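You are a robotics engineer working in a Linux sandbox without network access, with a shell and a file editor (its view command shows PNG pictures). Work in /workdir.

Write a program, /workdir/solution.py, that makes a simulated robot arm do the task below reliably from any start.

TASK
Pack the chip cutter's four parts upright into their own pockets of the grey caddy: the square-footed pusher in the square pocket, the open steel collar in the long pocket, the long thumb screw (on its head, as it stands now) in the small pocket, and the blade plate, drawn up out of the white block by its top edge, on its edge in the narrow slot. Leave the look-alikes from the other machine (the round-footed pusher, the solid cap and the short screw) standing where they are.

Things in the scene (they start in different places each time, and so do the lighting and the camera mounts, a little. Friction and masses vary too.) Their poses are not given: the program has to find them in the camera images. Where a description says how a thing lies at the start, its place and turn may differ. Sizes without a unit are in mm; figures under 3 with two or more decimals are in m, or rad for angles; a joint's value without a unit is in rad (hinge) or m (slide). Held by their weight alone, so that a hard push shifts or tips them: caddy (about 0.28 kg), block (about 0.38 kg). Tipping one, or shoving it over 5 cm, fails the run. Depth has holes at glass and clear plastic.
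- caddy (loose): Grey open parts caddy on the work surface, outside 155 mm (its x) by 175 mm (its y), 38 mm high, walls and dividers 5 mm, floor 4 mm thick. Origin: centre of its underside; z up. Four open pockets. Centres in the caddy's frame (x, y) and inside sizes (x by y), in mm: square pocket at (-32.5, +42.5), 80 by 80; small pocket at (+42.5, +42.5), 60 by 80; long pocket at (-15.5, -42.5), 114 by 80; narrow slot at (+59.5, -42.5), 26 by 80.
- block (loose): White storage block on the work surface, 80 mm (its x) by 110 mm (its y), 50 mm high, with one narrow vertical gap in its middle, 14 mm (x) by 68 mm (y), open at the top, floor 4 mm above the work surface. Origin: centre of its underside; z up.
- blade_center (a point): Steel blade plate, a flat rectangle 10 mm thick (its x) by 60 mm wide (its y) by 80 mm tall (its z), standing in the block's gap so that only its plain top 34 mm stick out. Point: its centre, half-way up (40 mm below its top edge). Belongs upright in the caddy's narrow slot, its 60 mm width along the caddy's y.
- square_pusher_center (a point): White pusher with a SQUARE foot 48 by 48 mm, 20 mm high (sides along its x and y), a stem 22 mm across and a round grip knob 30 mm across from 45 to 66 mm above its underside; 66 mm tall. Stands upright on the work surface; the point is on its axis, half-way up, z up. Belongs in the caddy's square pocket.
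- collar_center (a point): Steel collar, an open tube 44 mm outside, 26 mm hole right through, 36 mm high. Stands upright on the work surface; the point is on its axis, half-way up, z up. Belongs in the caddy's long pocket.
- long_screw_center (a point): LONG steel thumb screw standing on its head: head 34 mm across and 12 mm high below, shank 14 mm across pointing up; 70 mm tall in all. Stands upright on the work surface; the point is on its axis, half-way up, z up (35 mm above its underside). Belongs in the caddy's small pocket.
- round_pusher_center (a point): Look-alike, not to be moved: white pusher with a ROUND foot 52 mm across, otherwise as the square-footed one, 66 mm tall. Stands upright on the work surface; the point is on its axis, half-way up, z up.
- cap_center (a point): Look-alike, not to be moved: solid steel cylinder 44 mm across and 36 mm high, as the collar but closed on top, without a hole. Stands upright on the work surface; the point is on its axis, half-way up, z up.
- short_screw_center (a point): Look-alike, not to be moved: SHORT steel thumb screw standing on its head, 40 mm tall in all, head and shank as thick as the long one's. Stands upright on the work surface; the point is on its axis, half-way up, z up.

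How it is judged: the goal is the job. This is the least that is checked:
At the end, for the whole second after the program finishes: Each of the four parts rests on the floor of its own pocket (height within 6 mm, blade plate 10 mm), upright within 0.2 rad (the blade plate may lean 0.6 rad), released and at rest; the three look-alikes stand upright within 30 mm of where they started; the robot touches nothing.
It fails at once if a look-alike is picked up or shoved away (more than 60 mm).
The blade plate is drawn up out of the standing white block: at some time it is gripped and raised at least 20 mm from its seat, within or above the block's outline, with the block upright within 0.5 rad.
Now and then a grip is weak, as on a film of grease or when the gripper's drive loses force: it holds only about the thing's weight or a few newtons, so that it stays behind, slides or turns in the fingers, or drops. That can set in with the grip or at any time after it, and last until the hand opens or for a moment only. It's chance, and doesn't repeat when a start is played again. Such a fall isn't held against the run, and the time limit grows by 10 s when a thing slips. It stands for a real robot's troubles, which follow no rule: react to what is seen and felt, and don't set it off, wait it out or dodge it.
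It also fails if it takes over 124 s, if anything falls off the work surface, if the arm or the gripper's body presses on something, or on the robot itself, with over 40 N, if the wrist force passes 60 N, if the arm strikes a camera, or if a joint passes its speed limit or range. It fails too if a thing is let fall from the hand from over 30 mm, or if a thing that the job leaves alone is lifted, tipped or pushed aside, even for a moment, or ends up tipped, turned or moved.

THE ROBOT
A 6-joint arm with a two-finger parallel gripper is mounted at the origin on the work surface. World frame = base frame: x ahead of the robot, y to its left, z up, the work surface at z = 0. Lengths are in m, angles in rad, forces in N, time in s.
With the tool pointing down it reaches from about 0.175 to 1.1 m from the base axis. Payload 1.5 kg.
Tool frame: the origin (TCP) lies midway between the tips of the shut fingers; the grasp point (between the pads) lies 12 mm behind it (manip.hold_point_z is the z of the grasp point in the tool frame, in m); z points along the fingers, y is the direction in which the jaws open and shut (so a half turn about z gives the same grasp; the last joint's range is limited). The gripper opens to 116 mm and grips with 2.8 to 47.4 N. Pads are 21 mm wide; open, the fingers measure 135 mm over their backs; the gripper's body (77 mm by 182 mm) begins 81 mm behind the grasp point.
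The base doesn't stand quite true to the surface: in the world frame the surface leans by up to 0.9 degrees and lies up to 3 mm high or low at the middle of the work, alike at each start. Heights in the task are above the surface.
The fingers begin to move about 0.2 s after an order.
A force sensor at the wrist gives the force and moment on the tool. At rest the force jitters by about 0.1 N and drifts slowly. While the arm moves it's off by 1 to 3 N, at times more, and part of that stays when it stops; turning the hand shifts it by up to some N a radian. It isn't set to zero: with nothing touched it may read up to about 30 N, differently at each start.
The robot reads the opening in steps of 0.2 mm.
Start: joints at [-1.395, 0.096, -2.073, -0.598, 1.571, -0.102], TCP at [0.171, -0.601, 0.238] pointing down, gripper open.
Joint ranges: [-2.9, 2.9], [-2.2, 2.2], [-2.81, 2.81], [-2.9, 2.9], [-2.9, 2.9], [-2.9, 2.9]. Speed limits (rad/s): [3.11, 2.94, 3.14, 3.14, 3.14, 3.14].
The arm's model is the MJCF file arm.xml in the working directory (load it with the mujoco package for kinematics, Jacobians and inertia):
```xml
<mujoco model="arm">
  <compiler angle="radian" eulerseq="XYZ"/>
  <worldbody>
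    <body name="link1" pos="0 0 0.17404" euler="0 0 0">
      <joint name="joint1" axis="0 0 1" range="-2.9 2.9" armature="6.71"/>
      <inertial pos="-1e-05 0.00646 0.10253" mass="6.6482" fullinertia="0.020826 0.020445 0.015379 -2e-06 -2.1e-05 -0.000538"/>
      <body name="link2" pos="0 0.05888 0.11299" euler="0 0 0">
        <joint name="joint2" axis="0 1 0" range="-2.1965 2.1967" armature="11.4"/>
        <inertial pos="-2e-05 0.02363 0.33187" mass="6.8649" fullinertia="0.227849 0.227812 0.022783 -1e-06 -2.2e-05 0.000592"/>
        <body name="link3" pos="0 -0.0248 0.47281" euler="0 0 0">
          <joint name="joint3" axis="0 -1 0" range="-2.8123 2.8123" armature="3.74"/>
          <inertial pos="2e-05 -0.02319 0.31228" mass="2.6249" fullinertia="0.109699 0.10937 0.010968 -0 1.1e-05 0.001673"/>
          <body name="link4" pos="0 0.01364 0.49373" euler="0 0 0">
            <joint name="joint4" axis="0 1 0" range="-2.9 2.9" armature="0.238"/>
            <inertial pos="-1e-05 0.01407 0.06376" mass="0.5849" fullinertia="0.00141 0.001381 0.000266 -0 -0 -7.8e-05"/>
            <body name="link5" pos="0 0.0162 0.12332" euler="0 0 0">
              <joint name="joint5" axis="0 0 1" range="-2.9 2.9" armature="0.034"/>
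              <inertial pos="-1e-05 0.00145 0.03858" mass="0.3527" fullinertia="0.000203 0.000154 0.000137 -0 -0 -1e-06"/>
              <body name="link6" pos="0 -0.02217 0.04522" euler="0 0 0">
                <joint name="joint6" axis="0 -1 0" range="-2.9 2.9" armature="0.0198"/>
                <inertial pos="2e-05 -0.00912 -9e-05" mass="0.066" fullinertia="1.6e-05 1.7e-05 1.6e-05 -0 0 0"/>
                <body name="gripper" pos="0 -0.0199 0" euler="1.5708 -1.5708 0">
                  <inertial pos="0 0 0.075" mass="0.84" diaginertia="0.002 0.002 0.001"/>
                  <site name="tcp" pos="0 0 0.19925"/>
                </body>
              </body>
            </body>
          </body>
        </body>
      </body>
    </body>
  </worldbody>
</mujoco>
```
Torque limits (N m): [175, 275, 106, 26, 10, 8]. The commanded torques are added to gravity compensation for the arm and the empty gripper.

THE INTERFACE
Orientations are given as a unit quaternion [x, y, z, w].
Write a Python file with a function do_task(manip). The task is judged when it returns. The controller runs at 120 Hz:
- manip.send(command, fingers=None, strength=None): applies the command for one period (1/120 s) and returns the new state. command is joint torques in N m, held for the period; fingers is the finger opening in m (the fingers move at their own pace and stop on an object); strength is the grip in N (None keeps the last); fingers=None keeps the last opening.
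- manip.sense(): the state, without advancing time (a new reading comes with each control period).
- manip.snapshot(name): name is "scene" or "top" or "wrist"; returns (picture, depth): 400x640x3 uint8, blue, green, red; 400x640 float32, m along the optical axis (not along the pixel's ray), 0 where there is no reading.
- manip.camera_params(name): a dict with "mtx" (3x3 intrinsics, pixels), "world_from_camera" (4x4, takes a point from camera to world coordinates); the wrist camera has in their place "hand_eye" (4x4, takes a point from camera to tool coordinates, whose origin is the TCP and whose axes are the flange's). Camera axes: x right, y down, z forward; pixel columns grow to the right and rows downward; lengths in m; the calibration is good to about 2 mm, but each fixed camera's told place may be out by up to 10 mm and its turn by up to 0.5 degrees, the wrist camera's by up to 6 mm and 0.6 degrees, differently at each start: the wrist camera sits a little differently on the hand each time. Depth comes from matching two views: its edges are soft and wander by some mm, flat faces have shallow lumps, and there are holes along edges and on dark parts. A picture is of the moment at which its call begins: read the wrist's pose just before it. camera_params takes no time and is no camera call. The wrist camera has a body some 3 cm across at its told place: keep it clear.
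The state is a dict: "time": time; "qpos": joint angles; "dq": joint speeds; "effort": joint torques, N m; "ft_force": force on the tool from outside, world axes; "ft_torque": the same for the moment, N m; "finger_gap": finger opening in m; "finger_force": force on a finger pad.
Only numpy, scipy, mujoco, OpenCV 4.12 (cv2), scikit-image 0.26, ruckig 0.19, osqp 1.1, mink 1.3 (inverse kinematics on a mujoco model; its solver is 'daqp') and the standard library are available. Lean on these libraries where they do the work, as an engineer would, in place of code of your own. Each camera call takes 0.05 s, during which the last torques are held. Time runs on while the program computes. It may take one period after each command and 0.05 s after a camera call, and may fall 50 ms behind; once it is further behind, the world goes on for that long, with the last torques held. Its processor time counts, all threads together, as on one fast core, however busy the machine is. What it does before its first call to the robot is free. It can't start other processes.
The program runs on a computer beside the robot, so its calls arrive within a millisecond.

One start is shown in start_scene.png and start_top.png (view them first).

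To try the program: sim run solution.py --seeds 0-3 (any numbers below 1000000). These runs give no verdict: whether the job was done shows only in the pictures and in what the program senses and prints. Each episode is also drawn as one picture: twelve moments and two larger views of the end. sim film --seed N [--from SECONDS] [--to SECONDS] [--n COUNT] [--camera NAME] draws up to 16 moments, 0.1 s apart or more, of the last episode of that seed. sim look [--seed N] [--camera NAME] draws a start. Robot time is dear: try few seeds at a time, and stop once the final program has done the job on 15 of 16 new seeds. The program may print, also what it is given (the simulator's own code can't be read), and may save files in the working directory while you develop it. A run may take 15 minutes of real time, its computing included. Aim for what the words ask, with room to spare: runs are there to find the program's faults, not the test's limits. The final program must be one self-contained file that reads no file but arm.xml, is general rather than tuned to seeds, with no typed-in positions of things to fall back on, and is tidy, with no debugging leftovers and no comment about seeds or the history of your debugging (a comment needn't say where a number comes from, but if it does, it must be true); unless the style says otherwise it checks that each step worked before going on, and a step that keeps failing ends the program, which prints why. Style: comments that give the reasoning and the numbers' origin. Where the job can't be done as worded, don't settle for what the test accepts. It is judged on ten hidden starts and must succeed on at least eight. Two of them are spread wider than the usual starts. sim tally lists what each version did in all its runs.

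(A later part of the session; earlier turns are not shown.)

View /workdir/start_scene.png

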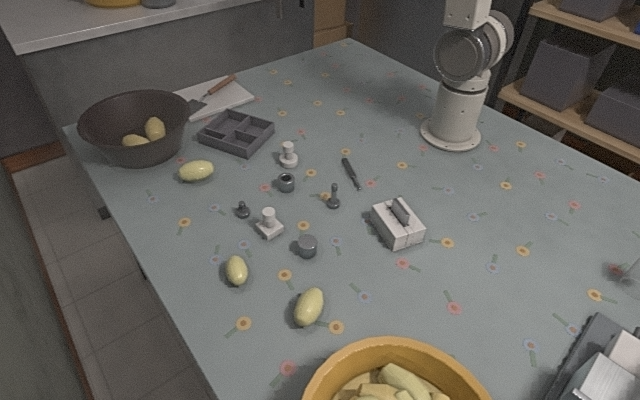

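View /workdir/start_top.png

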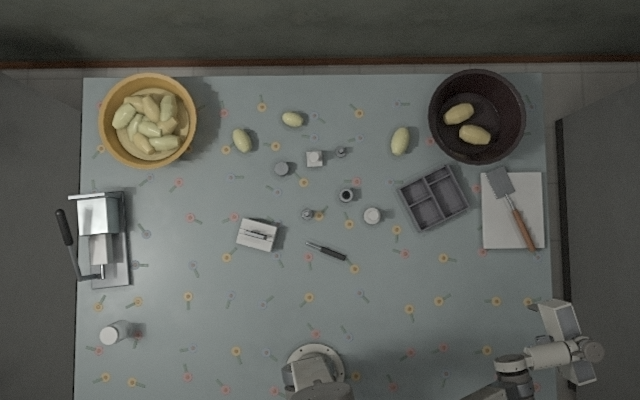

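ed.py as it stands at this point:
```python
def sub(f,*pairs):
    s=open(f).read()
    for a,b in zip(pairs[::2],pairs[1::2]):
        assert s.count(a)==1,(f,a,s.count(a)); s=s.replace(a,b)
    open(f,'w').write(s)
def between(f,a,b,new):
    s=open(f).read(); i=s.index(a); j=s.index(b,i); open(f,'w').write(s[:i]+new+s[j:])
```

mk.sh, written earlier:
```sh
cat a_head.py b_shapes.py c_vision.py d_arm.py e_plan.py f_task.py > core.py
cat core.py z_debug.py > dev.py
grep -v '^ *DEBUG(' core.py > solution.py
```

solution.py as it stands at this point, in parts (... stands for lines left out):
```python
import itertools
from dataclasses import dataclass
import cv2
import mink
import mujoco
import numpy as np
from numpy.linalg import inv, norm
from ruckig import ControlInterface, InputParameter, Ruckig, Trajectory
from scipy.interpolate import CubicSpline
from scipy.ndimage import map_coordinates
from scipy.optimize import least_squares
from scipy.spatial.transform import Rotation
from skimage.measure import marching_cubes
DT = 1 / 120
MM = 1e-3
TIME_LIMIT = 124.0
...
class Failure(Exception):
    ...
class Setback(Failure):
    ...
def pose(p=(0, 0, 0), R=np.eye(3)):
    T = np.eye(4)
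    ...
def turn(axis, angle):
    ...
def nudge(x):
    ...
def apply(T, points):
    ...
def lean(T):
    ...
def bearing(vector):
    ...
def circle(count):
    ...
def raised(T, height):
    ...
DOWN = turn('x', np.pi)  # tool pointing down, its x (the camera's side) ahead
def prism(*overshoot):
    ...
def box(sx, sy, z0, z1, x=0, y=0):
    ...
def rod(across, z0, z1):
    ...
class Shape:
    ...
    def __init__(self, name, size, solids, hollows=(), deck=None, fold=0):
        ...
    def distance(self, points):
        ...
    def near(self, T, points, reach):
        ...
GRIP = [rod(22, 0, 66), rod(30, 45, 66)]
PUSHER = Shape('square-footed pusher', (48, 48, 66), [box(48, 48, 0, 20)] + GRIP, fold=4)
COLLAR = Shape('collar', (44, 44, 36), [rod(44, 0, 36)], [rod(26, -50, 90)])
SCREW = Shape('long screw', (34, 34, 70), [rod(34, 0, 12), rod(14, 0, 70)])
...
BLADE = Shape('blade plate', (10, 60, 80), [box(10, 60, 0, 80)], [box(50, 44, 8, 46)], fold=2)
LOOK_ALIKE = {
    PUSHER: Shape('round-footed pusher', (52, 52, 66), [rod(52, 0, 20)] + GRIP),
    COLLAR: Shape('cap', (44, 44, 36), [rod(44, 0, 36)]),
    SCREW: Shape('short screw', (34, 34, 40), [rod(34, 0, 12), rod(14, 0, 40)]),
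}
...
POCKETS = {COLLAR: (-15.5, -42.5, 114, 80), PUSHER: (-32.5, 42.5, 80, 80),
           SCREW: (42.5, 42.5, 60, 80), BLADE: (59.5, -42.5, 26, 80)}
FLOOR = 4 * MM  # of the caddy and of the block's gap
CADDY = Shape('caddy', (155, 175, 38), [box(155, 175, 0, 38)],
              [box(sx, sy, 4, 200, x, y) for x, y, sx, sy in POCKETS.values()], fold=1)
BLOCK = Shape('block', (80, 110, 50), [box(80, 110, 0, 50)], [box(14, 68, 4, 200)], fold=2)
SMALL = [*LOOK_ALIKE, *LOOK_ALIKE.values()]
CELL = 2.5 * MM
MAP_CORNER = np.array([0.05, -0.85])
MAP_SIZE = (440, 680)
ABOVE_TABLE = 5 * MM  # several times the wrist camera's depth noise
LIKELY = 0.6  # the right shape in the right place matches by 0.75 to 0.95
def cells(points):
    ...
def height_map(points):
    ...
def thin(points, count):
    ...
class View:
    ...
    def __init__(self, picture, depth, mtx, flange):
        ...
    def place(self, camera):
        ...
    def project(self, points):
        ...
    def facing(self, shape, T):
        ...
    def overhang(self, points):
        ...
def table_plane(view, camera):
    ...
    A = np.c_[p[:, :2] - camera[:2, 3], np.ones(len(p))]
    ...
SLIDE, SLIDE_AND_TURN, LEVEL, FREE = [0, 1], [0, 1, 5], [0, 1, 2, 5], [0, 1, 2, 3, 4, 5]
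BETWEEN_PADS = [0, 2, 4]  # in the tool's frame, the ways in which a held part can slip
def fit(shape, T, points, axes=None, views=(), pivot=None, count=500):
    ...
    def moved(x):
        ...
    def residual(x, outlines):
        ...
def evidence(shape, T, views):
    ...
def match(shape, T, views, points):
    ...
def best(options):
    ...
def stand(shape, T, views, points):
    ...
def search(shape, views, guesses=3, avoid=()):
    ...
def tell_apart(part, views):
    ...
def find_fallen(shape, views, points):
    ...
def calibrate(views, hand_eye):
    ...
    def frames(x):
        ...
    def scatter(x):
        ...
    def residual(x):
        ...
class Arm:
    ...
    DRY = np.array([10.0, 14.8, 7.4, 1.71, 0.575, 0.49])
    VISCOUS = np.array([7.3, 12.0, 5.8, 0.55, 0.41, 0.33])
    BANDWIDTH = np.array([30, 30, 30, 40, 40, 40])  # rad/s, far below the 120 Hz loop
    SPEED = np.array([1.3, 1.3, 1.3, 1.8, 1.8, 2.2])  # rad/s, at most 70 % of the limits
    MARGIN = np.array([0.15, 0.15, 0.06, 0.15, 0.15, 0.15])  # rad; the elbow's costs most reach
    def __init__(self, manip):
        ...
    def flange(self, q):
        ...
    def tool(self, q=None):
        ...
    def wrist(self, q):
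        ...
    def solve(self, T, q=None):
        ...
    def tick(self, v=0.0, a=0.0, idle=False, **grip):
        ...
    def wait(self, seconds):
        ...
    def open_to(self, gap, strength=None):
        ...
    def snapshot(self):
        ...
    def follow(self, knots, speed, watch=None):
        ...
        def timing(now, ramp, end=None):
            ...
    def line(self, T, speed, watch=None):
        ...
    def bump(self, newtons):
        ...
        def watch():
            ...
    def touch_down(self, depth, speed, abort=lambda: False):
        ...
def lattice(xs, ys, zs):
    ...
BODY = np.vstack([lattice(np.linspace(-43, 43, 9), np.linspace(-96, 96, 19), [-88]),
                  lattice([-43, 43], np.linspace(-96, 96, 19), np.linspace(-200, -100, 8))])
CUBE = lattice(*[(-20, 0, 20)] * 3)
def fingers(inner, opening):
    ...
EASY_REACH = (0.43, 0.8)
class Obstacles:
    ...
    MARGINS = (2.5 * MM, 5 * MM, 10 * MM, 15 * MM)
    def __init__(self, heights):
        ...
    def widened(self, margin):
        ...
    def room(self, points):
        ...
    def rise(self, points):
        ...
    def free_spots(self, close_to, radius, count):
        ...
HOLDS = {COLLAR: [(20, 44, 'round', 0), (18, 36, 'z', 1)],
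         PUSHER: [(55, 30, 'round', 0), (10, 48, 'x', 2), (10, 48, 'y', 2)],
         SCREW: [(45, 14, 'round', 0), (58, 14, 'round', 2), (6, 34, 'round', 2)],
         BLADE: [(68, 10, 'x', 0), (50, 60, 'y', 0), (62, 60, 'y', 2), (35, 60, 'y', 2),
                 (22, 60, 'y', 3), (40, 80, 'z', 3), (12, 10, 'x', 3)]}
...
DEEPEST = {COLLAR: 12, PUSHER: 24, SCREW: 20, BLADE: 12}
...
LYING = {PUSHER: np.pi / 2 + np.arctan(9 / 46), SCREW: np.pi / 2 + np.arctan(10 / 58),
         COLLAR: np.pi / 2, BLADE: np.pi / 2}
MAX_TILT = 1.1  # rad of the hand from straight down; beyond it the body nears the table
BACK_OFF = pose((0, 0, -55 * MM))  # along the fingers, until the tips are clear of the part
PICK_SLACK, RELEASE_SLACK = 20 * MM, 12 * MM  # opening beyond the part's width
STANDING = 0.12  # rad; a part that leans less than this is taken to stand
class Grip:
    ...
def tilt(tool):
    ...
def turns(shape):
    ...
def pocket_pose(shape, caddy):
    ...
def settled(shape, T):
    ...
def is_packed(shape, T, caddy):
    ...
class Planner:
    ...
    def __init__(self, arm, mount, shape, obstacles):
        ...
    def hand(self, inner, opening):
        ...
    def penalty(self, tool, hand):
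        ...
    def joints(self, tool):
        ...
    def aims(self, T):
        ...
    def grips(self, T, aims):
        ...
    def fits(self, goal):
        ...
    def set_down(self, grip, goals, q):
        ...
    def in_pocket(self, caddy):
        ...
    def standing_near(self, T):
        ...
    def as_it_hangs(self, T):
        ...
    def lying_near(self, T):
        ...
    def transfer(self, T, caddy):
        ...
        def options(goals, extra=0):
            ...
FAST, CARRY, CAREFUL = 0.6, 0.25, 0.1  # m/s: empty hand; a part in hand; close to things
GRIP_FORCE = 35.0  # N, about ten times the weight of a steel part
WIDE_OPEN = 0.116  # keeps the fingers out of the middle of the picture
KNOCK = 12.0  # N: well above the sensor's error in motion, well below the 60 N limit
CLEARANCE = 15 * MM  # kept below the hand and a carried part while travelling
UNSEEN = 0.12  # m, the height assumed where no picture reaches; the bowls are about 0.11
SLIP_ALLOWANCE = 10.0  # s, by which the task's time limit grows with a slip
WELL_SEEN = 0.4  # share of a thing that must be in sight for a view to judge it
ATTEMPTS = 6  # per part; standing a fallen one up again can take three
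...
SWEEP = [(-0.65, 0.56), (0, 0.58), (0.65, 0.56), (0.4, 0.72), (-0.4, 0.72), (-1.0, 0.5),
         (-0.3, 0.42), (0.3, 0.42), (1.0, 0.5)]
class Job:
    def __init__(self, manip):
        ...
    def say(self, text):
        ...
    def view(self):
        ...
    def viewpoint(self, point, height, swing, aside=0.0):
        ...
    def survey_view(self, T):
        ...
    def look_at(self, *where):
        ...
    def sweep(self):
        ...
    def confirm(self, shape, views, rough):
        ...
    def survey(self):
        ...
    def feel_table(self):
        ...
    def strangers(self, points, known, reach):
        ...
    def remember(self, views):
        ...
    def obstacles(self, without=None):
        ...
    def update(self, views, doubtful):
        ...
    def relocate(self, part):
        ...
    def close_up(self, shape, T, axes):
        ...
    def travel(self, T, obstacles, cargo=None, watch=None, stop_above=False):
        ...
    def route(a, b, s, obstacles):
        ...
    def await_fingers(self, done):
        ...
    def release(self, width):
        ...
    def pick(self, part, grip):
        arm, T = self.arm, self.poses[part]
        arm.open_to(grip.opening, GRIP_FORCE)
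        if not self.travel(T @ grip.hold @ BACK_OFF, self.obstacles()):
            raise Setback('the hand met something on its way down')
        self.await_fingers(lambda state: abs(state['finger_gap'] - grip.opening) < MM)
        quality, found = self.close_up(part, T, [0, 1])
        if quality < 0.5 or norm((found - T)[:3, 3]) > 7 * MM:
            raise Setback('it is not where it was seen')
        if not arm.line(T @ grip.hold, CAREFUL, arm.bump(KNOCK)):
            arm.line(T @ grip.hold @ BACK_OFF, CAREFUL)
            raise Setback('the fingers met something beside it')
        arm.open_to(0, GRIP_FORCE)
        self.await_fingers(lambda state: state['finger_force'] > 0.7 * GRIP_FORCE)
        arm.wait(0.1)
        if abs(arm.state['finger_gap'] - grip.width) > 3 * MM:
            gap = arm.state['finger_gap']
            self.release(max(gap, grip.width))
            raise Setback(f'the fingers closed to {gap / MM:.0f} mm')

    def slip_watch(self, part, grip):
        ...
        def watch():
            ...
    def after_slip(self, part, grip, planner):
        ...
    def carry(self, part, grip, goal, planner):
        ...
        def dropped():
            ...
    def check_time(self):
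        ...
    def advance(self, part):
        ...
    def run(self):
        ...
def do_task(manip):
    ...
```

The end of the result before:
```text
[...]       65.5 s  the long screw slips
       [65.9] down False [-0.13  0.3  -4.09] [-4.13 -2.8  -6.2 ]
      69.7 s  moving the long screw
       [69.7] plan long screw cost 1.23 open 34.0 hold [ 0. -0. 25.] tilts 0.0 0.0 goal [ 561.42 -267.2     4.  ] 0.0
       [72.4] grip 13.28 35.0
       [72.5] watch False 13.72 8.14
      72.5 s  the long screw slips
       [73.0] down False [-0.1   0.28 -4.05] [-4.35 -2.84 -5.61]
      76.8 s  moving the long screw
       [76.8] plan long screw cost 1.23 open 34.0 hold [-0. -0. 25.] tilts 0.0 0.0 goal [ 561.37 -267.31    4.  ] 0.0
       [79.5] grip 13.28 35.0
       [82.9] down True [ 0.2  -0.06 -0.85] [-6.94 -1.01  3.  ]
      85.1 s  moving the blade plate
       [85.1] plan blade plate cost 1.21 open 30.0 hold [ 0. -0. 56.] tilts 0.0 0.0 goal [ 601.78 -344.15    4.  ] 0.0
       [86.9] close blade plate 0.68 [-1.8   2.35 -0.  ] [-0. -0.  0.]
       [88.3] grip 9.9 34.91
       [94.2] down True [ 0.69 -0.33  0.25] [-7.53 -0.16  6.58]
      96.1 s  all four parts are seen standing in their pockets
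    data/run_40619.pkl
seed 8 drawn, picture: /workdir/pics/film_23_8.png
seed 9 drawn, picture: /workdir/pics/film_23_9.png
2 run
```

```bash
cd /workdir; python - <<'E'
from ed import *
sub('f_task.py',"""        self.await_fingers(lambda state: state['finger_force'] > 0.7 * GRIP_FORCE)
        arm.wait(0.1)
""","""        self.await_fingers(lambda state: state['finger_gap'] < grip.width + 2 * MM)
        arm.wait(0.15)  # for the last millimetres, and for the force to build up
""")
s=open('a_head.py').read()
open('a_head.py','w').write('''"""Pack the chip cutter's four parts into the caddy and leave their look-alikes alone.

1. Sweep the table with the wrist camera, whose depth is far finer than the fixed cameras'.
   Fit the given shapes to it, and calibrate the camera's mount from the same views.
2. Touch the table once, which settles the one error that the views leave open: height.
3. For each part, choose a grip and a way that clear everything on a height map, carry it while
   watching it by camera and finger force, lower it until it is felt to land, and look at it.
4. If it slips, put it down and grip it anew. If it falls, find it, however it lies, and stand
   it up again with a tilted hand.

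Poses are 4x4 matrices in the table's frame: the base's frame, levelled to the work surface.
"""
'''+s)
E
sh mk.sh; awk 'length>110{print FILENAME": "FNR": "length}' solution.py; wc solution.py; sed -n '/^# -* the job/,$p' solution.py
```

```bash
cd /workdir; sed -n '/^# -* seeing/,/^# -* moving/p' solution.py
```

```text
solution.py: 1255: 111
 1287  8460 63855 solution.py
# ------------------------------------------------------------------ the job

FAST, CARRY, CAREFUL = 0.6, 0.25, 0.1  # m/s: empty hand; a part in hand; close to things
GRIP_FORCE = 35.0  # N, about ten times the weight of a steel part
WIDE_OPEN = 0.116  # keeps the fingers out of the middle of the picture
KNOCK = 12.0  # N: well above the sensor's error in motion, well below the 60 N limit
CLEARANCE = 15 * MM  # kept below the hand and a carried part while travelling
UNSEEN = 0.12  # m, the height assumed where no picture reaches; the bowls are about 0.11
SLIP_ALLOWANCE = 10.0  # s, by which the task's time limit grows with a slip
WELL_SEEN = 0.4  # share of a thing that must be in sight for a view to judge it
ATTEMPTS = 6  # per part; standing a fallen one up again can take three
# (bearing, distance from the base) of the survey. The first three pictures overlap over the
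# table in front of the arm; the others are taken only while something is missing.
SWEEP = [(-0.65, 0.56), (0, 0.58), (0.65, 0.56), (0.4, 0.72), (-0.4, 0.72), (-1.0, 0.5),
         (-0.3, 0.42), (0.3, 0.42), (1.0, 0.5)]


class Job:
    def __init__(self, manip):
        self.arm = Arm(manip)
        params = manip.camera_params('wrist')
        self.mtx, self.mount = params['mtx'], params['hand_eye']
        self.deadline = self.arm.state['time'] + TIME_LIMIT
        self.poses = {}  # of the caddy, the block and the four parts
        self.scenery = np.zeros(MAP_SIZE, np.float32)  # heights of all other things
        self.seen = np.zeros(MAP_SIZE, np.uint8)

    def say(self, text):
        print(f"{self.arm.state['time']:6.1f} s  {text}")

    # -------------------------------------------------------------- looking

    def view(self):
        self.arm.wait(0.08)
        picture, depth, flange = self.arm.snapshot()
        return View(picture, depth, self.mtx, flange).place(inv(self.arm.table) @ flange @ self.mount)

    def viewpoint(self, point, height, swing, aside=0.0):
        """Tool pose with the camera above a point, or so far aside along the picture's wide axis.

        `swing` turns the hand from facing outwards. Near the base it moves out until within reach.
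        """
        T = turn('z', bearing(point) + swing) @ DOWN
        T = pose((*point[:2], height) - apply(T, self.mount[:3, 3])) @ T @ pose((0, aside, 0))
        for _ in range(10):
            if self.arm.solve(T) is not None:
                return T
            T[:2, 3] *= 1 + 0.03 / norm(T[:2, 3])
        raise Failure('a viewpoint is out of reach')

    def survey_view(self, T):
        """A view from high above everything, so reached without a map."""
        self.arm.follow([self.arm.q, self.arm.solve(T)], FAST)
        return self.view()

    def look_at(self, *where):
        self.arm.open_to(WIDE_OPEN)
        self.travel(self.viewpoint(*where), self.obstacles())
        return self.view()

    def sweep(self):
        """Views over the table, and the rough place of each thing."""
        views, rough = [], {}
        for angle, distance in SWEEP:
            # Tipped outwards a little, as the camera looks back at the fingers.
            view = self.survey_view(turn('z', angle) @ pose((distance, 0, 0.27)) @ DOWN @ turn('y', 0.12))
            views.append(view.place(table_plane(view, view.camera)[1]))
            missing = []
            for shape in [CADDY, BLOCK, *SMALL]:
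                # One picture at a time: until the camera is calibrated they don't line up.
                quality, T = search(shape, [view], guesses=1)
                if quality > LIKELY:
                    rough[shape] = best([rough.get(shape, (0, None)), (evidence(shape, T, [view])[0], T)])
                elif shape not in rough:
                    missing.append(shape.name)
            if len(views) >= 3 and not missing:
                return views, {shape: T[:3, 3] for shape, (_, T) in rough.items()}
        raise Failure('cannot find the ' + ', '.join(missing))

    def confirm(self, shape, views, rough):
        """Exact pose of a thing from all views; while there is doubt, more are taken."""
        for swing in (0.0, 1.2, -1.2, None):
            if shape in LOOK_ALIKE:
                T = tell_apart(shape, views)
            else:
                quality, T = search(shape, views)
                T = T if quality > LIKELY else None
            if T is not None:
                return T
            if swing is not None:
                views.append(self.survey_view(self.viewpoint(rough[shape], 0.35, swing)))
        raise Failure(f'cannot make sure of the {shape.name}')

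    def survey(self):
        """Find all things, and calibrate the camera against them."""
        views, rough = self.sweep()
        # Closer looks from left to right; opposite swings of the hand expose the mount's error.
        small = np.array([rough[shape] for shape in SMALL])
        middle = (small.min(0) + small.max(0)) / 2
        left, right = sorted((rough[CADDY], rough[BLOCK]), key=lambda p: -p[1])
        for where in (left, 0.35, 0.8), (middle, 0.38, 1.6), (middle, 0.38, -1.6), (right, 0.35, -0.8):
            views.append(self.survey_view(self.viewpoint(*where)))
        self.mount, self.arm.table = calibrate(views, self.mount)
        for view in views:
            view.place(inv(self.arm.table) @ view.flange @ self.mount)
        for shape in (CADDY, BLOCK, *LOOK_ALIKE):
            self.poses[shape] = self.confirm(shape, views, rough)

        points = np.vstack([view.points for view in views])
        seat = raised(self.poses[BLOCK], FLOOR)
        above_block = points[BLADE.near(seat, points, 10 * MM) & (points[:, 2] > BLOCK.deck + 8 * MM)]
        if len(above_block) < 30:
            raise Failure('the blade plate is not in its block')
        # It may lean in the gap, so it is gripped on the gap's centre line, where it will be upright.
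        self.poses[BLADE] = fit(BLADE, seat, above_block, [1], views)
        self.remember(views)

    def feel_table(self):
        """Pictures can't tell a high camera from a low table; one touch with the fingertips can."""
        arm, obstacles = self.arm, self.obstacles()
        spots = obstacles.free_spots(self.poses[COLLAR][:3, 3], 0.06, 1)
        if not spots:
            raise Failure('there is no bare spot at which to feel the table')
        arm.open_to(40 * MM)
        self.travel(pose((*spots[0][:2, 3], 12 * MM)) @ turn('z', bearing(spots[0][:, 3])) @ DOWN,
                    obstacles)
        # The told mount is good to 6 + 2 mm. Bare fingertips are hard, so the touch is very slow.
        if not arm.touch_down(24 * MM, 0.007):
            raise Failure('the table is not felt where it is seen')
        height = arm.tool(arm.state['qpos'])[2, 3]
        arm.table = arm.table @ pose((0, 0, height))
        self.mount = pose((0, 0, -height)) @ self.mount

    def strangers(self, points, known, reach):
        """The points that belong to none of the known things."""
        for shape in known:
            points = points[~shape.near(self.poses[shape], points, reach)]
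        return points

    def remember(self, views):
        """Add all that is not tracked to the scenery."""
        for view in views:
            heights = height_map(self.strangers(view.points, self.poses, 10 * MM))
            # Lone cells are remains of the depth skirts.
            crowded = cv2.boxFilter((heights > 0).astype(np.float32), -1, (3, 3), normalize=False) > 3.5
            self.scenery = np.maximum(self.scenery, heights * crowded)
            points = apply(view.camera, thin(view.raw[view.raw[:, 2] > 0.215], 50000))
            self.seen[cells(points[points[:, 2] > -0.02])] = 1
        # Closing fills the shadows behind things, up to 60 mm wide.
        self.seen = cv2.morphologyEx(self.seen, cv2.MORPH_CLOSE, np.ones((25, 25)))

    def obstacles(self, without=None):
        skins = [apply(T, shape.skin) for shape, T in self.poses.items() if shape is not without]
        tracked = cv2.morphologyEx(height_map(np.vstack(skins)), cv2.MORPH_CLOSE, np.ones((3, 3)))
        return Obstacles(np.maximum.reduce([tracked, self.scenery, np.float32(UNSEEN) * (1 - self.seen)]))

    def update(self, views, doubtful):
        """Refit what these views show; return the parts that are not where they were thought.

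        `doubtful` parts may have moved, so they count as lost unless they are seen.
        """
        points = np.vstack([view.points for view in views])
        for shape in (CADDY, BLOCK):  # a falling part may have shifted them
            if evidence(shape, self.poses[shape], views)[0] > WELL_SEEN:
                own = self.strangers(points, POCKETS, 3 * MM)
                quality, T = stand(shape, self.poses[shape], views, own)
                if quality < LIKELY:
                    quality, T = search(shape, views)
                if quality > LIKELY and evidence(shape, T, views)[0] > WELL_SEEN:
                    self.poses[shape] = T

        points = self.strangers(points, (CADDY, BLOCK), 4.5 * MM)  # depth edges wander this far
        lost = []
        for part in POCKETS:
            T = self.poses[part]
            if part not in doubtful and (evidence(part, T, views)[0] < WELL_SEEN
                                         or match(part, T, views, points) > LIKELY):
                continue
            close = points[part.near(T, points, 12 * MM)]
            # Seen from above, a lean is poorly defined, so a new lean must fit clearly better.
            fits = [(fit(part, T, close, axes, views), bias) for axes, bias in ((LEVEL, 0), (FREE, 0.05))]
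            quality, found = best((match(part, found, views, points) - bias, found) for found, bias in fits)
            if quality > LIKELY:
                self.poses[part] = settled(part, found)
            else:
                lost.append(part)
        return lost

    def relocate(self, part):
        """Look for a part that slipped or is missing, and for any that it knocked over."""
        lost, start = [part], self.poses[part][:3, 3]
        wider = [turn('z', b)[:3, 0] * r for b, r in sorted(SWEEP, key=lambda s: abs(s[0] - bearing(start)))]
        for point, height in [(None, 0.33), (None, 0.42)] + [(p, 0.45) for p in wider[:4]]:
            self.check_time()
            point = apply(self.poses[lost[0]], lost[0].centre) if point is None else point
            # Upright faces show from 25 degrees aside; two such views cover every way it can lie.
            first = 0.8 if self.arm.q[5] < 0 else -0.8
            views = [self.look_at(point, height, swing, 0.45 * height * np.sign(swing))
                     for swing in (first, -first)]
            lost = self.update(views, lost)
            points = np.vstack([view.points for view in views])
            points = points[points[:, 2] > Obstacles(self.scenery).widened(5 * MM)[cells(points)] + 4 * MM]
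            for shape in list(lost):
                unexplained = self.strangers(points, [s for s in self.poses if s not in lost], 4 * MM)
                quality, T = find_fallen(shape, views, unexplained)
                if quality > LIKELY:
                    self.poses[shape] = settled(shape, T)
                    lost.remove(shape)
                    self.say(f'found the {shape.name}, leaning {lean(self.poses[shape]):.2f} rad')
            if not lost:
                return
        raise Failure(f'cannot find the {lost[0].name} again')

    def close_up(self, shape, T, axes):
        """(match, pose) of a part between or just below the fingers."""
        view = self.view()
        tool = view.camera @ inv(self.mount)
        p = apply(self.mount, view.raw[view.raw[:, 2] < 0.33])
        finger = (abs(p[:, 0]) < 14 * MM) & (p[:, 2] < 4 * MM) & (
            abs(p[:, 1]) > self.arm.state['finger_gap'] / 2 - MM)
        points = apply(tool, p[~finger & (p[:, 2] > -0.075)])
        points = self.strangers(points[points[:, 2] > ABOVE_TABLE], (CADDY, BLOCK), 4 * MM)
        options = []
        # A part that has slipped may be far from T: lower down, or swung about the pads.
        for drop, swing in [(0, 0)] + list(itertools.product((0, 0.015, 0.03), (0, -0.5, 0.5)))[1:]:
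            start = tool @ nudge([0, 0, drop, 0, swing, 0]) @ inv(tool) @ T
            found = fit(shape, start, points[shape.near(start, points, 15 * MM)], axes, [view], tool, 300)
            options.append((match(shape, found, [view], points), found))
            if options[0][0] > 0.75:
                break
        return best(options)

    # -------------------------------------------------------------- handling

    def travel(self, T, obstacles, cargo=None, watch=None, stop_above=False):
        """Up, across and down to a tool pose. `cargo` is a held part's skin in the tool's frame."""
        arm, start, q_end = self.arm, self.arm.tool(), self.arm.solve(T)
        if q_end is None:
            raise Setback('a pose is out of reach')
        bulk = np.vstack([fingers(0, arm.state['finger_gap']), BODY, CUBE + self.mount[:3, 3]]
                         + ([] if cargo is None else [cargo]))
        s = np.linspace(0, 1, 25)[:, None]
        # Turning as a joint move would keeps the last joint within its range.
        guesses = arm.q + s * (q_end - arm.q)
        knots = np.array([arm.tool(q) for q in guesses])
        if cargo is not None:
            for knot, xy in zip(knots, self.route(start[:2, 3], T[:2, 3], s, obstacles)):
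                knot[:] = turn('z', bearing(xy) - bearing(knot[:, 3])) @ knot  # by the base joint alone
                knot[:2, 3] = xy
        level = max(knot[2, 3] + obstacles.rise(apply(knot, bulk)) for knot in knots) + CLEARANCE
        knots[:, 2, 3] = np.linspace(max(start[2, 3], level), max(T[2, 3], level), len(knots))
        joints = [arm.solve(knot, q) for knot, q in zip(knots, guesses)]
        if any(q is None for q in joints):
            raise Setback('the way leaves the range of the joints')
        speed = FAST if cargo is None else CARRY
        if not (arm.line(knots[0], speed / 2, watch) and arm.follow(joints, speed, watch)):
            return False
        return stop_above or arm.line(T, CARRY, arm.bump(KNOCK))

    @staticmethod
    def route(a, b, s, obstacles):
        """A bowed line from a to b that carries a part over as few other things as it can."""
        busy = obstacles.widened(45 * MM) > 2 * FLOOR  # within a toppling part's reach
        side = (b - a)[::-1] * (1, -1)
        options = []
        for bow, wave in itertools.product(np.linspace(-0.4, 0.4, 11), (0, -0.1, 0.1)):
            line = a + s * (b - a) + side * (bow * np.sin(np.pi * s) + wave * np.sin(2 * np.pi * s))
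            steps = norm(np.diff(line, axis=0), axis=1)
            outside = 10 * np.sum(np.maximum(EASY_REACH[0] - norm(line, axis=1), 0))
            tallest = obstacles.layers[..., -1][cells(line)].max()
            options.append((-(steps @ (1 + 3 * busy[cells(line[1:])]) + 3 * tallest + outside), line))
        return best(options)[1]

    def await_fingers(self, done):
        end = self.arm.state['time'] + 1.5  # 0.2 s of delay and a full stroke
        while not done(self.arm.state):
            if self.arm.state['time'] > end:
                return False
            self.arm.tick()
        return True

    def release(self, width):
        """Open a little and back out along the fingers."""
        arm = self.arm
        arm.open_to(width + RELEASE_SLACK)
        if not self.await_fingers(lambda state: state['finger_gap'] > width + RELEASE_SLACK - 2 * MM):
            self.say('the fingers are hindered in opening')
        arm.line(arm.tool() @ BACK_OFF, 1.5 * CAREFUL)

    def pick(self, part, grip):
        arm, T = self.arm, self.poses[part]
        arm.open_to(grip.opening, GRIP_FORCE)
        if not self.travel(T @ grip.hold @ BACK_OFF, self.obstacles()):
            raise Setback('the hand met something on its way down')
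        self.await_fingers(lambda state: abs(state['finger_gap'] - grip.opening) < MM)
        quality, found = self.close_up(part, T, [0, 1])
        if quality < 0.5 or norm((found - T)[:3, 3]) > 7 * MM:
            raise Setback('it is not where it was seen')
        if not arm.line(T @ grip.hold, CAREFUL, arm.bump(KNOCK)):
            arm.line(T @ grip.hold @ BACK_OFF, CAREFUL)
            raise Setback('the fingers met something beside it')
        arm.open_to(0, GRIP_FORCE)
        self.await_fingers(lambda state: state['finger_gap'] < grip.width + 2 * MM)
        arm.wait(0.15)  # for the last millimetres, and for the force to build up
        if abs(arm.state['finger_gap'] - grip.width) > 3 * MM:
            gap = arm.state['finger_gap']
            self.release(max(gap, grip.width))
            raise Setback(f'the fingers closed to {gap / MM:.0f} mm')

    def slip_watch(self, part, grip):
        """A watch that fires on a knock, or when the part is felt or seen to move in the hand."""
        arm, knock, gap = self.arm, self.arm.bump(KNOCK), self.arm.state['finger_gap']
        view = self.view()
        # The pixels well inside the part's outline keep their depth while it stays put.
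        pixels = np.zeros(view.depth.shape, np.uint8)
        pixels[view.good] = part.near(inv(grip.hold @ self.mount), view.raw, 3 * MM)
        pixels = cv2.erode(pixels, np.ones((5, 5))) > 0
        reference, due = view.depth[pixels], arm.state['time'] + 0.2

        def watch():
            nonlocal due
            if (knock() or abs(arm.state['finger_gap'] - gap) > 2 * MM
                    or arm.state['finger_force'] < GRIP_FORCE / 2):
                return True
            if arm.state['time'] < due or not arm.coasting or len(reference) < 20:
                return False
            due = arm.state['time'] + 0.2  # leaves the controller three quarters of the time
            depth = arm.snapshot()[1][pixels]
            moved = np.mean((abs(depth - reference) > 2.5 * MM) & (depth > 0))
            return moved > 0.3

        return watch

    def after_slip(self, part, grip, planner):
        """Measure how the part now hangs; return the handiest place to put it down, if any."""
        arm = self.arm
        quality, T = self.close_up(part, arm.tool() @ inv(grip.hold), BETWEEN_PADS)
        if quality > 0.5:
            grip.hold = inv(T) @ arm.tool()
        T = arm.tool() @ inv(grip.hold)
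        upright = planner.in_pocket(self.poses[CADDY]) + planner.standing_near(T)
        goal = planner.set_down(grip, upright, arm.q)[1]
        return planner.set_down(grip, planner.as_it_hangs(T), arm.q)[1] if goal is None else goal

    def carry(self, part, grip, goal, planner):
        """Bring the held part to rest at the goal, or nearby if it slips. True if all went to plan."""
        arm, origin, steady = self.arm, self.arm.tool(), True

        def dropped():
            return arm.state['finger_gap'] < grip.width - 4 * MM

        for _ in range(4):
            watch = self.slip_watch(part, grip)
            cargo = apply(inv(grip.hold), thin(part.skin, 400))
            try:
                if self.travel(goal @ grip.hold, planner.obstacles, cargo, watch, stop_above=True):
                    tool = goal @ grip.hold
                    steady = steady and arm.line(raised(tool, 6 * MM), CAREFUL, watch)
                    break
                self.say(f'the {part.name} slips')
                self.deadline += SLIP_ALLOWANCE * steady
            except Setback as setback:
                self.say(f'{part.name}: {setback}')
            steady, tool = False, origin
            if dropped() or abs(arm.tool() - origin)[:2].max() < 5 * MM:
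                break  # gone, or still above its old seat, to which it goes back
            goal = self.after_slip(part, grip, planner)
            # With no place to go to, it can only be lowered where it is.
            tool = raised(arm.tool(), -apply(arm.tool() @ inv(grip.hold), part.skin)[:, 2].min())
            if dropped() or goal is None:
                break
        # Opening the hand renews a weak grip, but something else must bear the part first.
        # A weak grip may not pass on the touch, so the way down also ends 4 mm past the
        # expected one, or where the fingertips are about to reach the floor.
        lowest = apply(tool, fingers(grip.width, grip.width))[:, 2].min()
        depth = (arm.tool() - tool)[2, 3] + np.clip(lowest - MM, 0, 4 * MM)
        touched = arm.touch_down(depth, 0.02 if steady else 0.03, dropped)
        steady = steady and not dropped() and arm.tool()[2, 3] < tool[2, 3] + 3 * MM
        self.poses[part] = (tool if steady else arm.tool()) @ inv(grip.hold)
        if dropped():
            self.say(f'the {part.name} has left the fingers')
            arm.line(raised(arm.tool(), 40 * MM), CARRY)
        else:
            self.release(grip.width)
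        return steady

    def check_time(self):
        if self.arm.state['time'] > self.deadline - 5:  # no step is shorter than that
            raise Failure('out of time')

    def advance(self, part):
        """One pick and place of a part, ending with a look at how it came to rest."""
        arm = self.arm
        try:
            planner = Planner(arm, self.mount, part, self.obstacles(without=part))
            grip, goal = planner.transfer(self.poses[part], self.poses[CADDY])
            self.pick(part, grip)
            if self.carry(part, grip, goal, planner):
                centre = self.poses[CADDY] if is_packed(part, goal, self.poses[CADDY]) else goal
                view = self.look_at(centre[:3, 3], 0.35, np.clip(-arm.q[5], -1.6, 1.6))
                lost = self.update([view], [part])
                if not lost and norm(apply(self.poses[part], part.centre) - apply(goal, part.centre)) < 7 * MM:
                    return
                part = lost[0] if lost and part not in lost else part
        except Setback as setback:
            if arm.state['finger_force'] > GRIP_FORCE / 2:
                raise Failure(f'stuck with the {part.name} in hand: {setback}') from setback
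            self.say(f'{part.name}: {setback}')
        self.relocate(part)

    def run(self):
        self.survey()
        self.feel_table()
        attempts = dict.fromkeys(POCKETS, 0)
        # Shortest first, so that no part has to be lifted over a taller one in the caddy. The
        # blade plate, which has furthest to go, then also crosses the emptiest table.
        while todo := [part for part in POCKETS if not is_packed(part, self.poses[part], self.poses[CADDY])]:
            part = todo[0]
            if attempts[part] == ATTEMPTS:
                raise Failure(f'the {part.name} is not packed after {ATTEMPTS} attempts')
            attempts[part] += 1
            self.check_time()
            self.say(f'moving the {part.name}')
            self.advance(part)
        self.say('all four parts are seen standing in their pockets')


def do_task(manip):
    job = Job(manip)
    try:
        job.run()
    except Failure as failure:
        job.say(f'giving up: {failure}')
    job.arm.wait(0.1)
```

```text
# ------------------------------------------------------------------ seeing

# Height maps cover what the arm can reach in front of it.
CELL = 2.5 * MM
MAP_CORNER = np.array([0.05, -0.85])
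MAP_SIZE = (440, 680)
ABOVE_TABLE = 5 * MM  # several times the wrist camera's depth noise
LIKELY = 0.6  # the right shape in the right place matches by 0.75 to 0.95


def cells(points):
    index = ((points[..., :2] - MAP_CORNER) / CELL).astype(int)
    return (np.clip(index[..., 0], 0, MAP_SIZE[0] - 1), np.clip(index[..., 1], 0, MAP_SIZE[1] - 1))


def height_map(points):
    heights = np.zeros(MAP_SIZE, np.float32)
    np.maximum.at(heights, cells(points), points[:, 2].astype(np.float32))
    return heights


def thin(points, count):
    return points[::max(1, len(points) // count)]


class View:
    """One wrist picture, as points in the camera's frame that can be put in any other."""

    def __init__(self, picture, depth, mtx, flange):
        self.picture, self.mtx, self.flange = picture, mtx, flange
        self.depth = depth = np.where(depth > 0, depth, cv2.medianBlur(depth, 3))
        v, u = np.indices(depth.shape, np.float32)
        f = np.float32(mtx[0, 0])
        x, y = (u - np.float32(mtx[0, 2])) / f, (v - np.float32(mtx[1, 2])) / f
        # Soft depth edges leave a skirt of false points behind every outline. They
        # seem to lie on a face seen edge-on, so faces over 70 degrees off are dropped.
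        du, dv = (cv2.Sobel(depth, cv2.CV_32F, *order) * (f / 8) for order in ((1, 0), (0, 1)))
        length = np.sqrt((du ** 2 + dv ** 2 + (depth + x * du + y * dv) ** 2) * (1 + x * x + y * y))
        good = (depth > 0.34 * length) & (cv2.erode(depth, np.ones((3, 3))) > 0)
        self.good, self.raw = good, np.dstack([x * depth, y * depth, depth])[good]
        # For the same reason a place only counts as empty if the pixels around it agree.
        self.nearest = cv2.erode(np.where(depth > 0, depth, np.float32(9)), np.ones((3, 3)))

    def place(self, camera):
        """Put the camera at this pose; keep the points that stand out from the table."""
        self.camera = camera
        points = apply(camera.astype(np.float32), self.raw)
        # The fingertips are 0.19 m from the camera, and looks are taken from further off.
        self.points = points[(points[:, 2] > ABOVE_TABLE) & (self.raw[:, 2] > 0.215)]
        return self

    def project(self, points):
        """Pixel (row, column) and depth of those points that are in the picture."""
        p = apply(inv(self.camera), points)
        uv = np.rint(p @ self.mtx[:2].T / p[:, 2:]).astype(int)
        inside = np.all((uv >= 0) & (uv < self.depth.shape[::-1]), axis=1) & (p[:, 2] > 0)
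        return (uv[inside, 1], uv[inside, 0]), p[inside, 2]

    def facing(self, shape, T):
        """The points of a shape's skin (its own frame) that face the camera within 60 degrees."""
        skin, normals = shape.skin[:3000], shape.normals[:3000]
        rays = apply(inv(T), self.camera[:3, 3]) - skin
        return skin[np.sum(rays * normals, axis=1) > 0.5 * norm(rays, axis=1)]

    def overhang(self, points):
        """How far the depth passes beyond each point, up to 30 mm."""
        p = apply(inv(self.camera), points)
        uv = p @ self.mtx[:2].T / p[:, 2:]
        return np.clip(map_coordinates(self.depth, uv.T[::-1], float, order=1) - p[:, 2], 0, 30 * MM)


def table_plane(view, camera):
    """Points on the table (camera frame), and `camera` corrected to make them level at z = 0."""
    raw = thin(view.raw, 4000).astype(float)
    p = apply(camera, raw)
    A = np.c_[p[:, :2] - camera[:2, 3], np.ones(len(p))]
    c = np.zeros(3)
    for band in (25, 10, 5, 3, 2):  # the first covers the told errors of base and camera
        on = abs(p[:, 2] - A @ c) < band * MM
        if on.sum() < 200:
            raise Failure('the wrist camera does not see the work surface')
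        c = np.linalg.lstsq(A[on], p[on, 2], rcond=None)[0]
    foot = pose((*camera[:2, 3], 0))
    return raw[on], foot @ nudge([0, 0, -c[2], -c[1], c[0], 0]) @ inv(foot) @ camera


SLIDE, SLIDE_AND_TURN, LEVEL, FREE = [0, 1], [0, 1, 5], [0, 1, 2, 5], [0, 1, 2, 3, 4, 5]
BETWEEN_PADS = [0, 2, 4]  # in the tool's frame, the ways in which a held part can slip


def fit(shape, T, points, axes=None, views=(), pivot=None, count=500):
    """Move a shape until the points lie on it, along the given axes of `pivot` (its centre).

    Points on a flat top leave a few mm of sideways play. With `views`, the shape
    is also kept out of the space that they show to be empty, which centres it.
    """
    if len(points) < 20:
        return T
    axes = axes or (SLIDE_AND_TURN if shape.fold else SLIDE)
    pivot = T @ pose(shape.centre) if pivot is None else pivot
    local, to_shape = apply(inv(pivot), thin(points, count)), inv(T) @ pivot
    unit = np.diag([1, 1, 1, 30, 30, 30])[:, axes]  # a turn counts as the shift it gives 33 mm out
    outlines = [(view, skin) for view in views if len(skin := view.facing(shape, T)) > 20]
    outlines = [(view, thin(skin, count // len(outlines))) for view, skin in outlines]

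    def moved(x):
        return pivot @ inv(to_shape @ nudge(unit @ x))

    def residual(x, outlines):
        # Across a blurred edge the depth falls some 7 mm for each mm sideways.
        overhang = [0.15 * view.overhang(apply(moved(x), skin)) for view, skin in outlines]
        # The light pull to the start pins down what is left open.
        return np.concatenate([shape.distance(apply(to_shape @ nudge(unit @ x), local)), 0.2 * x, *overhang])

    x = np.zeros(len(axes))
    for scale, used in ((4 * MM, []), (MM, outlines)):  # first the rough place, then down to the noise
        x = least_squares(residual, x, args=[used], loss='cauchy', f_scale=scale, x_scale=5 * MM,
                          ftol=1e-3, gtol=None, max_nfev=20).x
    return moved(x)


def evidence(shape, T, views):
    """Of the skin that faces a camera: the share in sight in the best view, and of all that is in
    sight, the share that the depth passes through."""
    in_sight = tested = hollow = 0
    for view in views:
        skin = view.facing(shape, T)
        pixels, expected = view.project(apply(T, skin))
        read = view.depth[pixels] > expected - 3 * MM  # the rest is hidden, or has no reading
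        count = read.sum()
        in_sight = max(in_sight, count / max(len(skin), 1))
        tested += count
        hollow += np.sum(read & (view.nearest[pixels] > expected + 6 * MM))
    return in_sight, hollow / max(tested, 1)


def match(shape, T, views, points):
    """0..1: how well a shape explains the points around it without filling empty space."""
    close = points[shape.near(T, points, 10 * MM)]
    in_sight, hollow = evidence(shape, T, views)
    if len(close) < 30 or in_sight < 0.15:
        return 0.0
    return np.mean(abs(shape.distance(apply(inv(T), close))) < 2.5 * MM) * (1 - hollow)


def best(options):
    """The (score, ...) tuple with the highest score."""
    return max(options, key=lambda option: option[0], default=(0.0, None))


def stand(shape, T, views, points):
    """(match, pose) of a shape standing on the table close to T."""
    close = points[shape.near(T, points, 12 * MM)]
    yaws = circle(12)[:3] if shape is PUSHER else [0]  # its round top says nothing of its turn
    fits = [fit(shape, T @ turn('z', yaw), close, views=views) for yaw in yaws]
    return best((match(shape, found, views, points), found) for found in fits)


def search(shape, views, guesses=3, avoid=()):
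    """Best (match, pose) of a shape standing anywhere on the table in these views."""
    points = np.vstack([view.points for view in views])
    heights = height_map(points)
    level = cv2.GaussianBlur((abs(heights - shape.deck) < 8 * MM).astype(np.float32), (0, 0), 1)
    level[::2, ::2] += 0.02  # a faint texture, so that bare table has a defined correlation
    half = int(norm(shape.size[:2]) / 2 / CELL) + 3
    plan = np.dstack([*(np.indices((2 * half + 1,) * 2) - half) * CELL,
                      np.full((2 * half + 1,) * 2, shape.deck - MM)]).reshape(-1, 3)
    # The small parts have round tops, so only the caddy and block need turned templates.
    yaws = circle(60)[:60 // shape.fold] if shape.fold in (1, 2) else np.zeros(1)
    peaks = []
    for yaw in yaws:
        template = (shape.distance(apply(turn('z', -yaw), plan)) < 0).reshape(2 * half + 1, -1)
        template = cv2.GaussianBlur(template.astype(np.float32), (0, 0), 1)
        score = cv2.matchTemplate(level, template, cv2.TM_CCOEFF_NORMED)
        for _ in range(guesses):
            _, value, _, (j, i) = cv2.minMaxLoc(score)
            cv2.circle(score, (j, i), half, -1, -1)
            xy = MAP_CORNER + (np.array([i, j]) + half + 0.5) * CELL
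            if all(norm(xy - T[:2, 3]) > 25 * MM for T in avoid):
                peaks.append((value, pose((*xy, 0)) @ turn('z', yaw)))
    peaks.sort(key=lambda peak: -peak[0])
    return best(stand(shape, T, views, points) for _, T in peaks[:guesses])


def tell_apart(part, views):
    """Pose of a part, judged together with its look-alike, or None if the views leave doubt."""
    twin = LOOK_ALIKE[part]
    points = np.vstack([view.points for view in views])
    places = []
    for shape in (part, twin):
        # Each search ignores the place already taken, as the two shapes fit each other nearly.
        quality, T = search(shape, views, avoid=places)
        if quality < LIKELY:
            return None
        places.append(T)
    (straight, T), (swapped, other) = (
        (stand(twin, b, views, points)[0] + found[0], found[1])
        for a, b in (places, places[::-1]) for found in [stand(part, a, views, points)])
    if abs(straight - swapped) < 0.06:  # the closest pair, the pushers, differs by about 0.2
        return None
    return T if straight > swapped else other


def find_fallen(shape, views, points):
    """Best (match, pose) of a shape lying in any way among points that nothing else explains."""
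    occupied = cv2.dilate((height_map(points) > 0).astype(np.uint8), np.ones((3, 3)))
    labels = cv2.connectedComponents(occupied)[1][cells(points)]
    sizes = np.bincount(labels, minlength=1)
    options = []
    for label in np.argsort(-sizes)[:3]:
        if sizes[label] < max(60, sizes.max() / 5):
            break
        blob = points[labels == label]
        tips = [np.eye(4)] + [turn('z', a) @ turn('y', tip) for tip in (0.8, 1.5) for a in circle(8)]
        for tip, roll in itertools.product(tips, [0, np.pi / shape.fold] if shape.fold else [0]):
            T = tip @ turn('z', roll)
            skin = apply(T, shape.skin)
            T[:3, 3] = *(blob.mean(0) - skin.mean(0))[:2], np.percentile(blob[:, 2], 98) - skin[:, 2].max()
            T = fit(shape, T, blob, FREE, count=120)
            options.append((match(shape, T, views, thin(blob, 400)), T))
    options.sort(key=lambda option: -option[0])
    finals = [fit(shape, T, points[shape.near(T, points, 8 * MM)], FREE, views) for _, T in options[:4]]
    return best((match(shape, T, views, points), T) for T in finals)


def calibrate(views, hand_eye):
    """True camera mount and table pose, from views taken with the hand turned different ways.

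    A wrong mount makes the table and the small parts seem to move from view to
    view; the mount is solved for that keeps them still.
    """
    planes, spots, marks = [], [], []
    for view in views:
        on_table, camera = table_plane(view, view.flange @ hand_eye)
        planes.append((view, thin(on_table, 150)))
        view.place(camera)
        seen = {}
        for quality, T in (search(shape, [view], guesses=1) for shape in SMALL):
            if quality > LIKELY:
                # Sightings are paired by place: parts stand further apart than the mount errs.
                same = [i for i, spot in enumerate(spots) if norm(spot - T[:2, 3]) < 30 * MM]
                if not same:
                    spots.append(T[:2, 3])
                number = same[0] if same else len(spots) - 1
                seen[number] = best([seen.get(number, (0, None)), (quality, T)])
        marks += [(view, number, apply(inv(camera), T[:3, 3])) for number, (_, T) in seen.items()]
    if len(marks) - len(spots) < 5:
        raise Failure('too few small parts are seen twice to calibrate the wrist camera')

    def frames(x):
        # Along the fingers, the mount is left as told: these views can't tell it from the table's height.
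        return pose((*x[:2], 0)) @ hand_eye @ nudge([0, 0, 0, *x[2:5]]), nudge([0, 0, *x[5:8], 0])

    def scatter(x):
        mount, table = frames(x)
        return np.concatenate([apply(inv(table) @ view.flange @ mount, p)[:2] - x[8 + 2 * i:10 + 2 * i]
                               for view, i, p in marks])

    def residual(x):
        mount, table = frames(x)
        heights = [apply(inv(table) @ view.flange @ mount, p)[:, 2] for view, p in planes]
        # The told mount is kept as a weak prior: 6 mm or 0.01 rad weigh as one 1 mm miss.
        return np.r_[scatter(x), 0.3 * np.concatenate(heights), x[:2] / 6, x[2:5] / 10]

    x = np.r_[np.zeros(8), np.ravel(spots)]
    for scale in (5 * MM, MM):
        x = least_squares(residual, x, loss='cauchy', f_scale=scale, x_scale=MM, gtol=None).x
    if np.median(abs(scatter(x))) > 2 * MM:
        raise Failure('the views disagree even after calibrating the wrist camera')
    return frames(x)


# ------------------------------------------------------------------ moving
```

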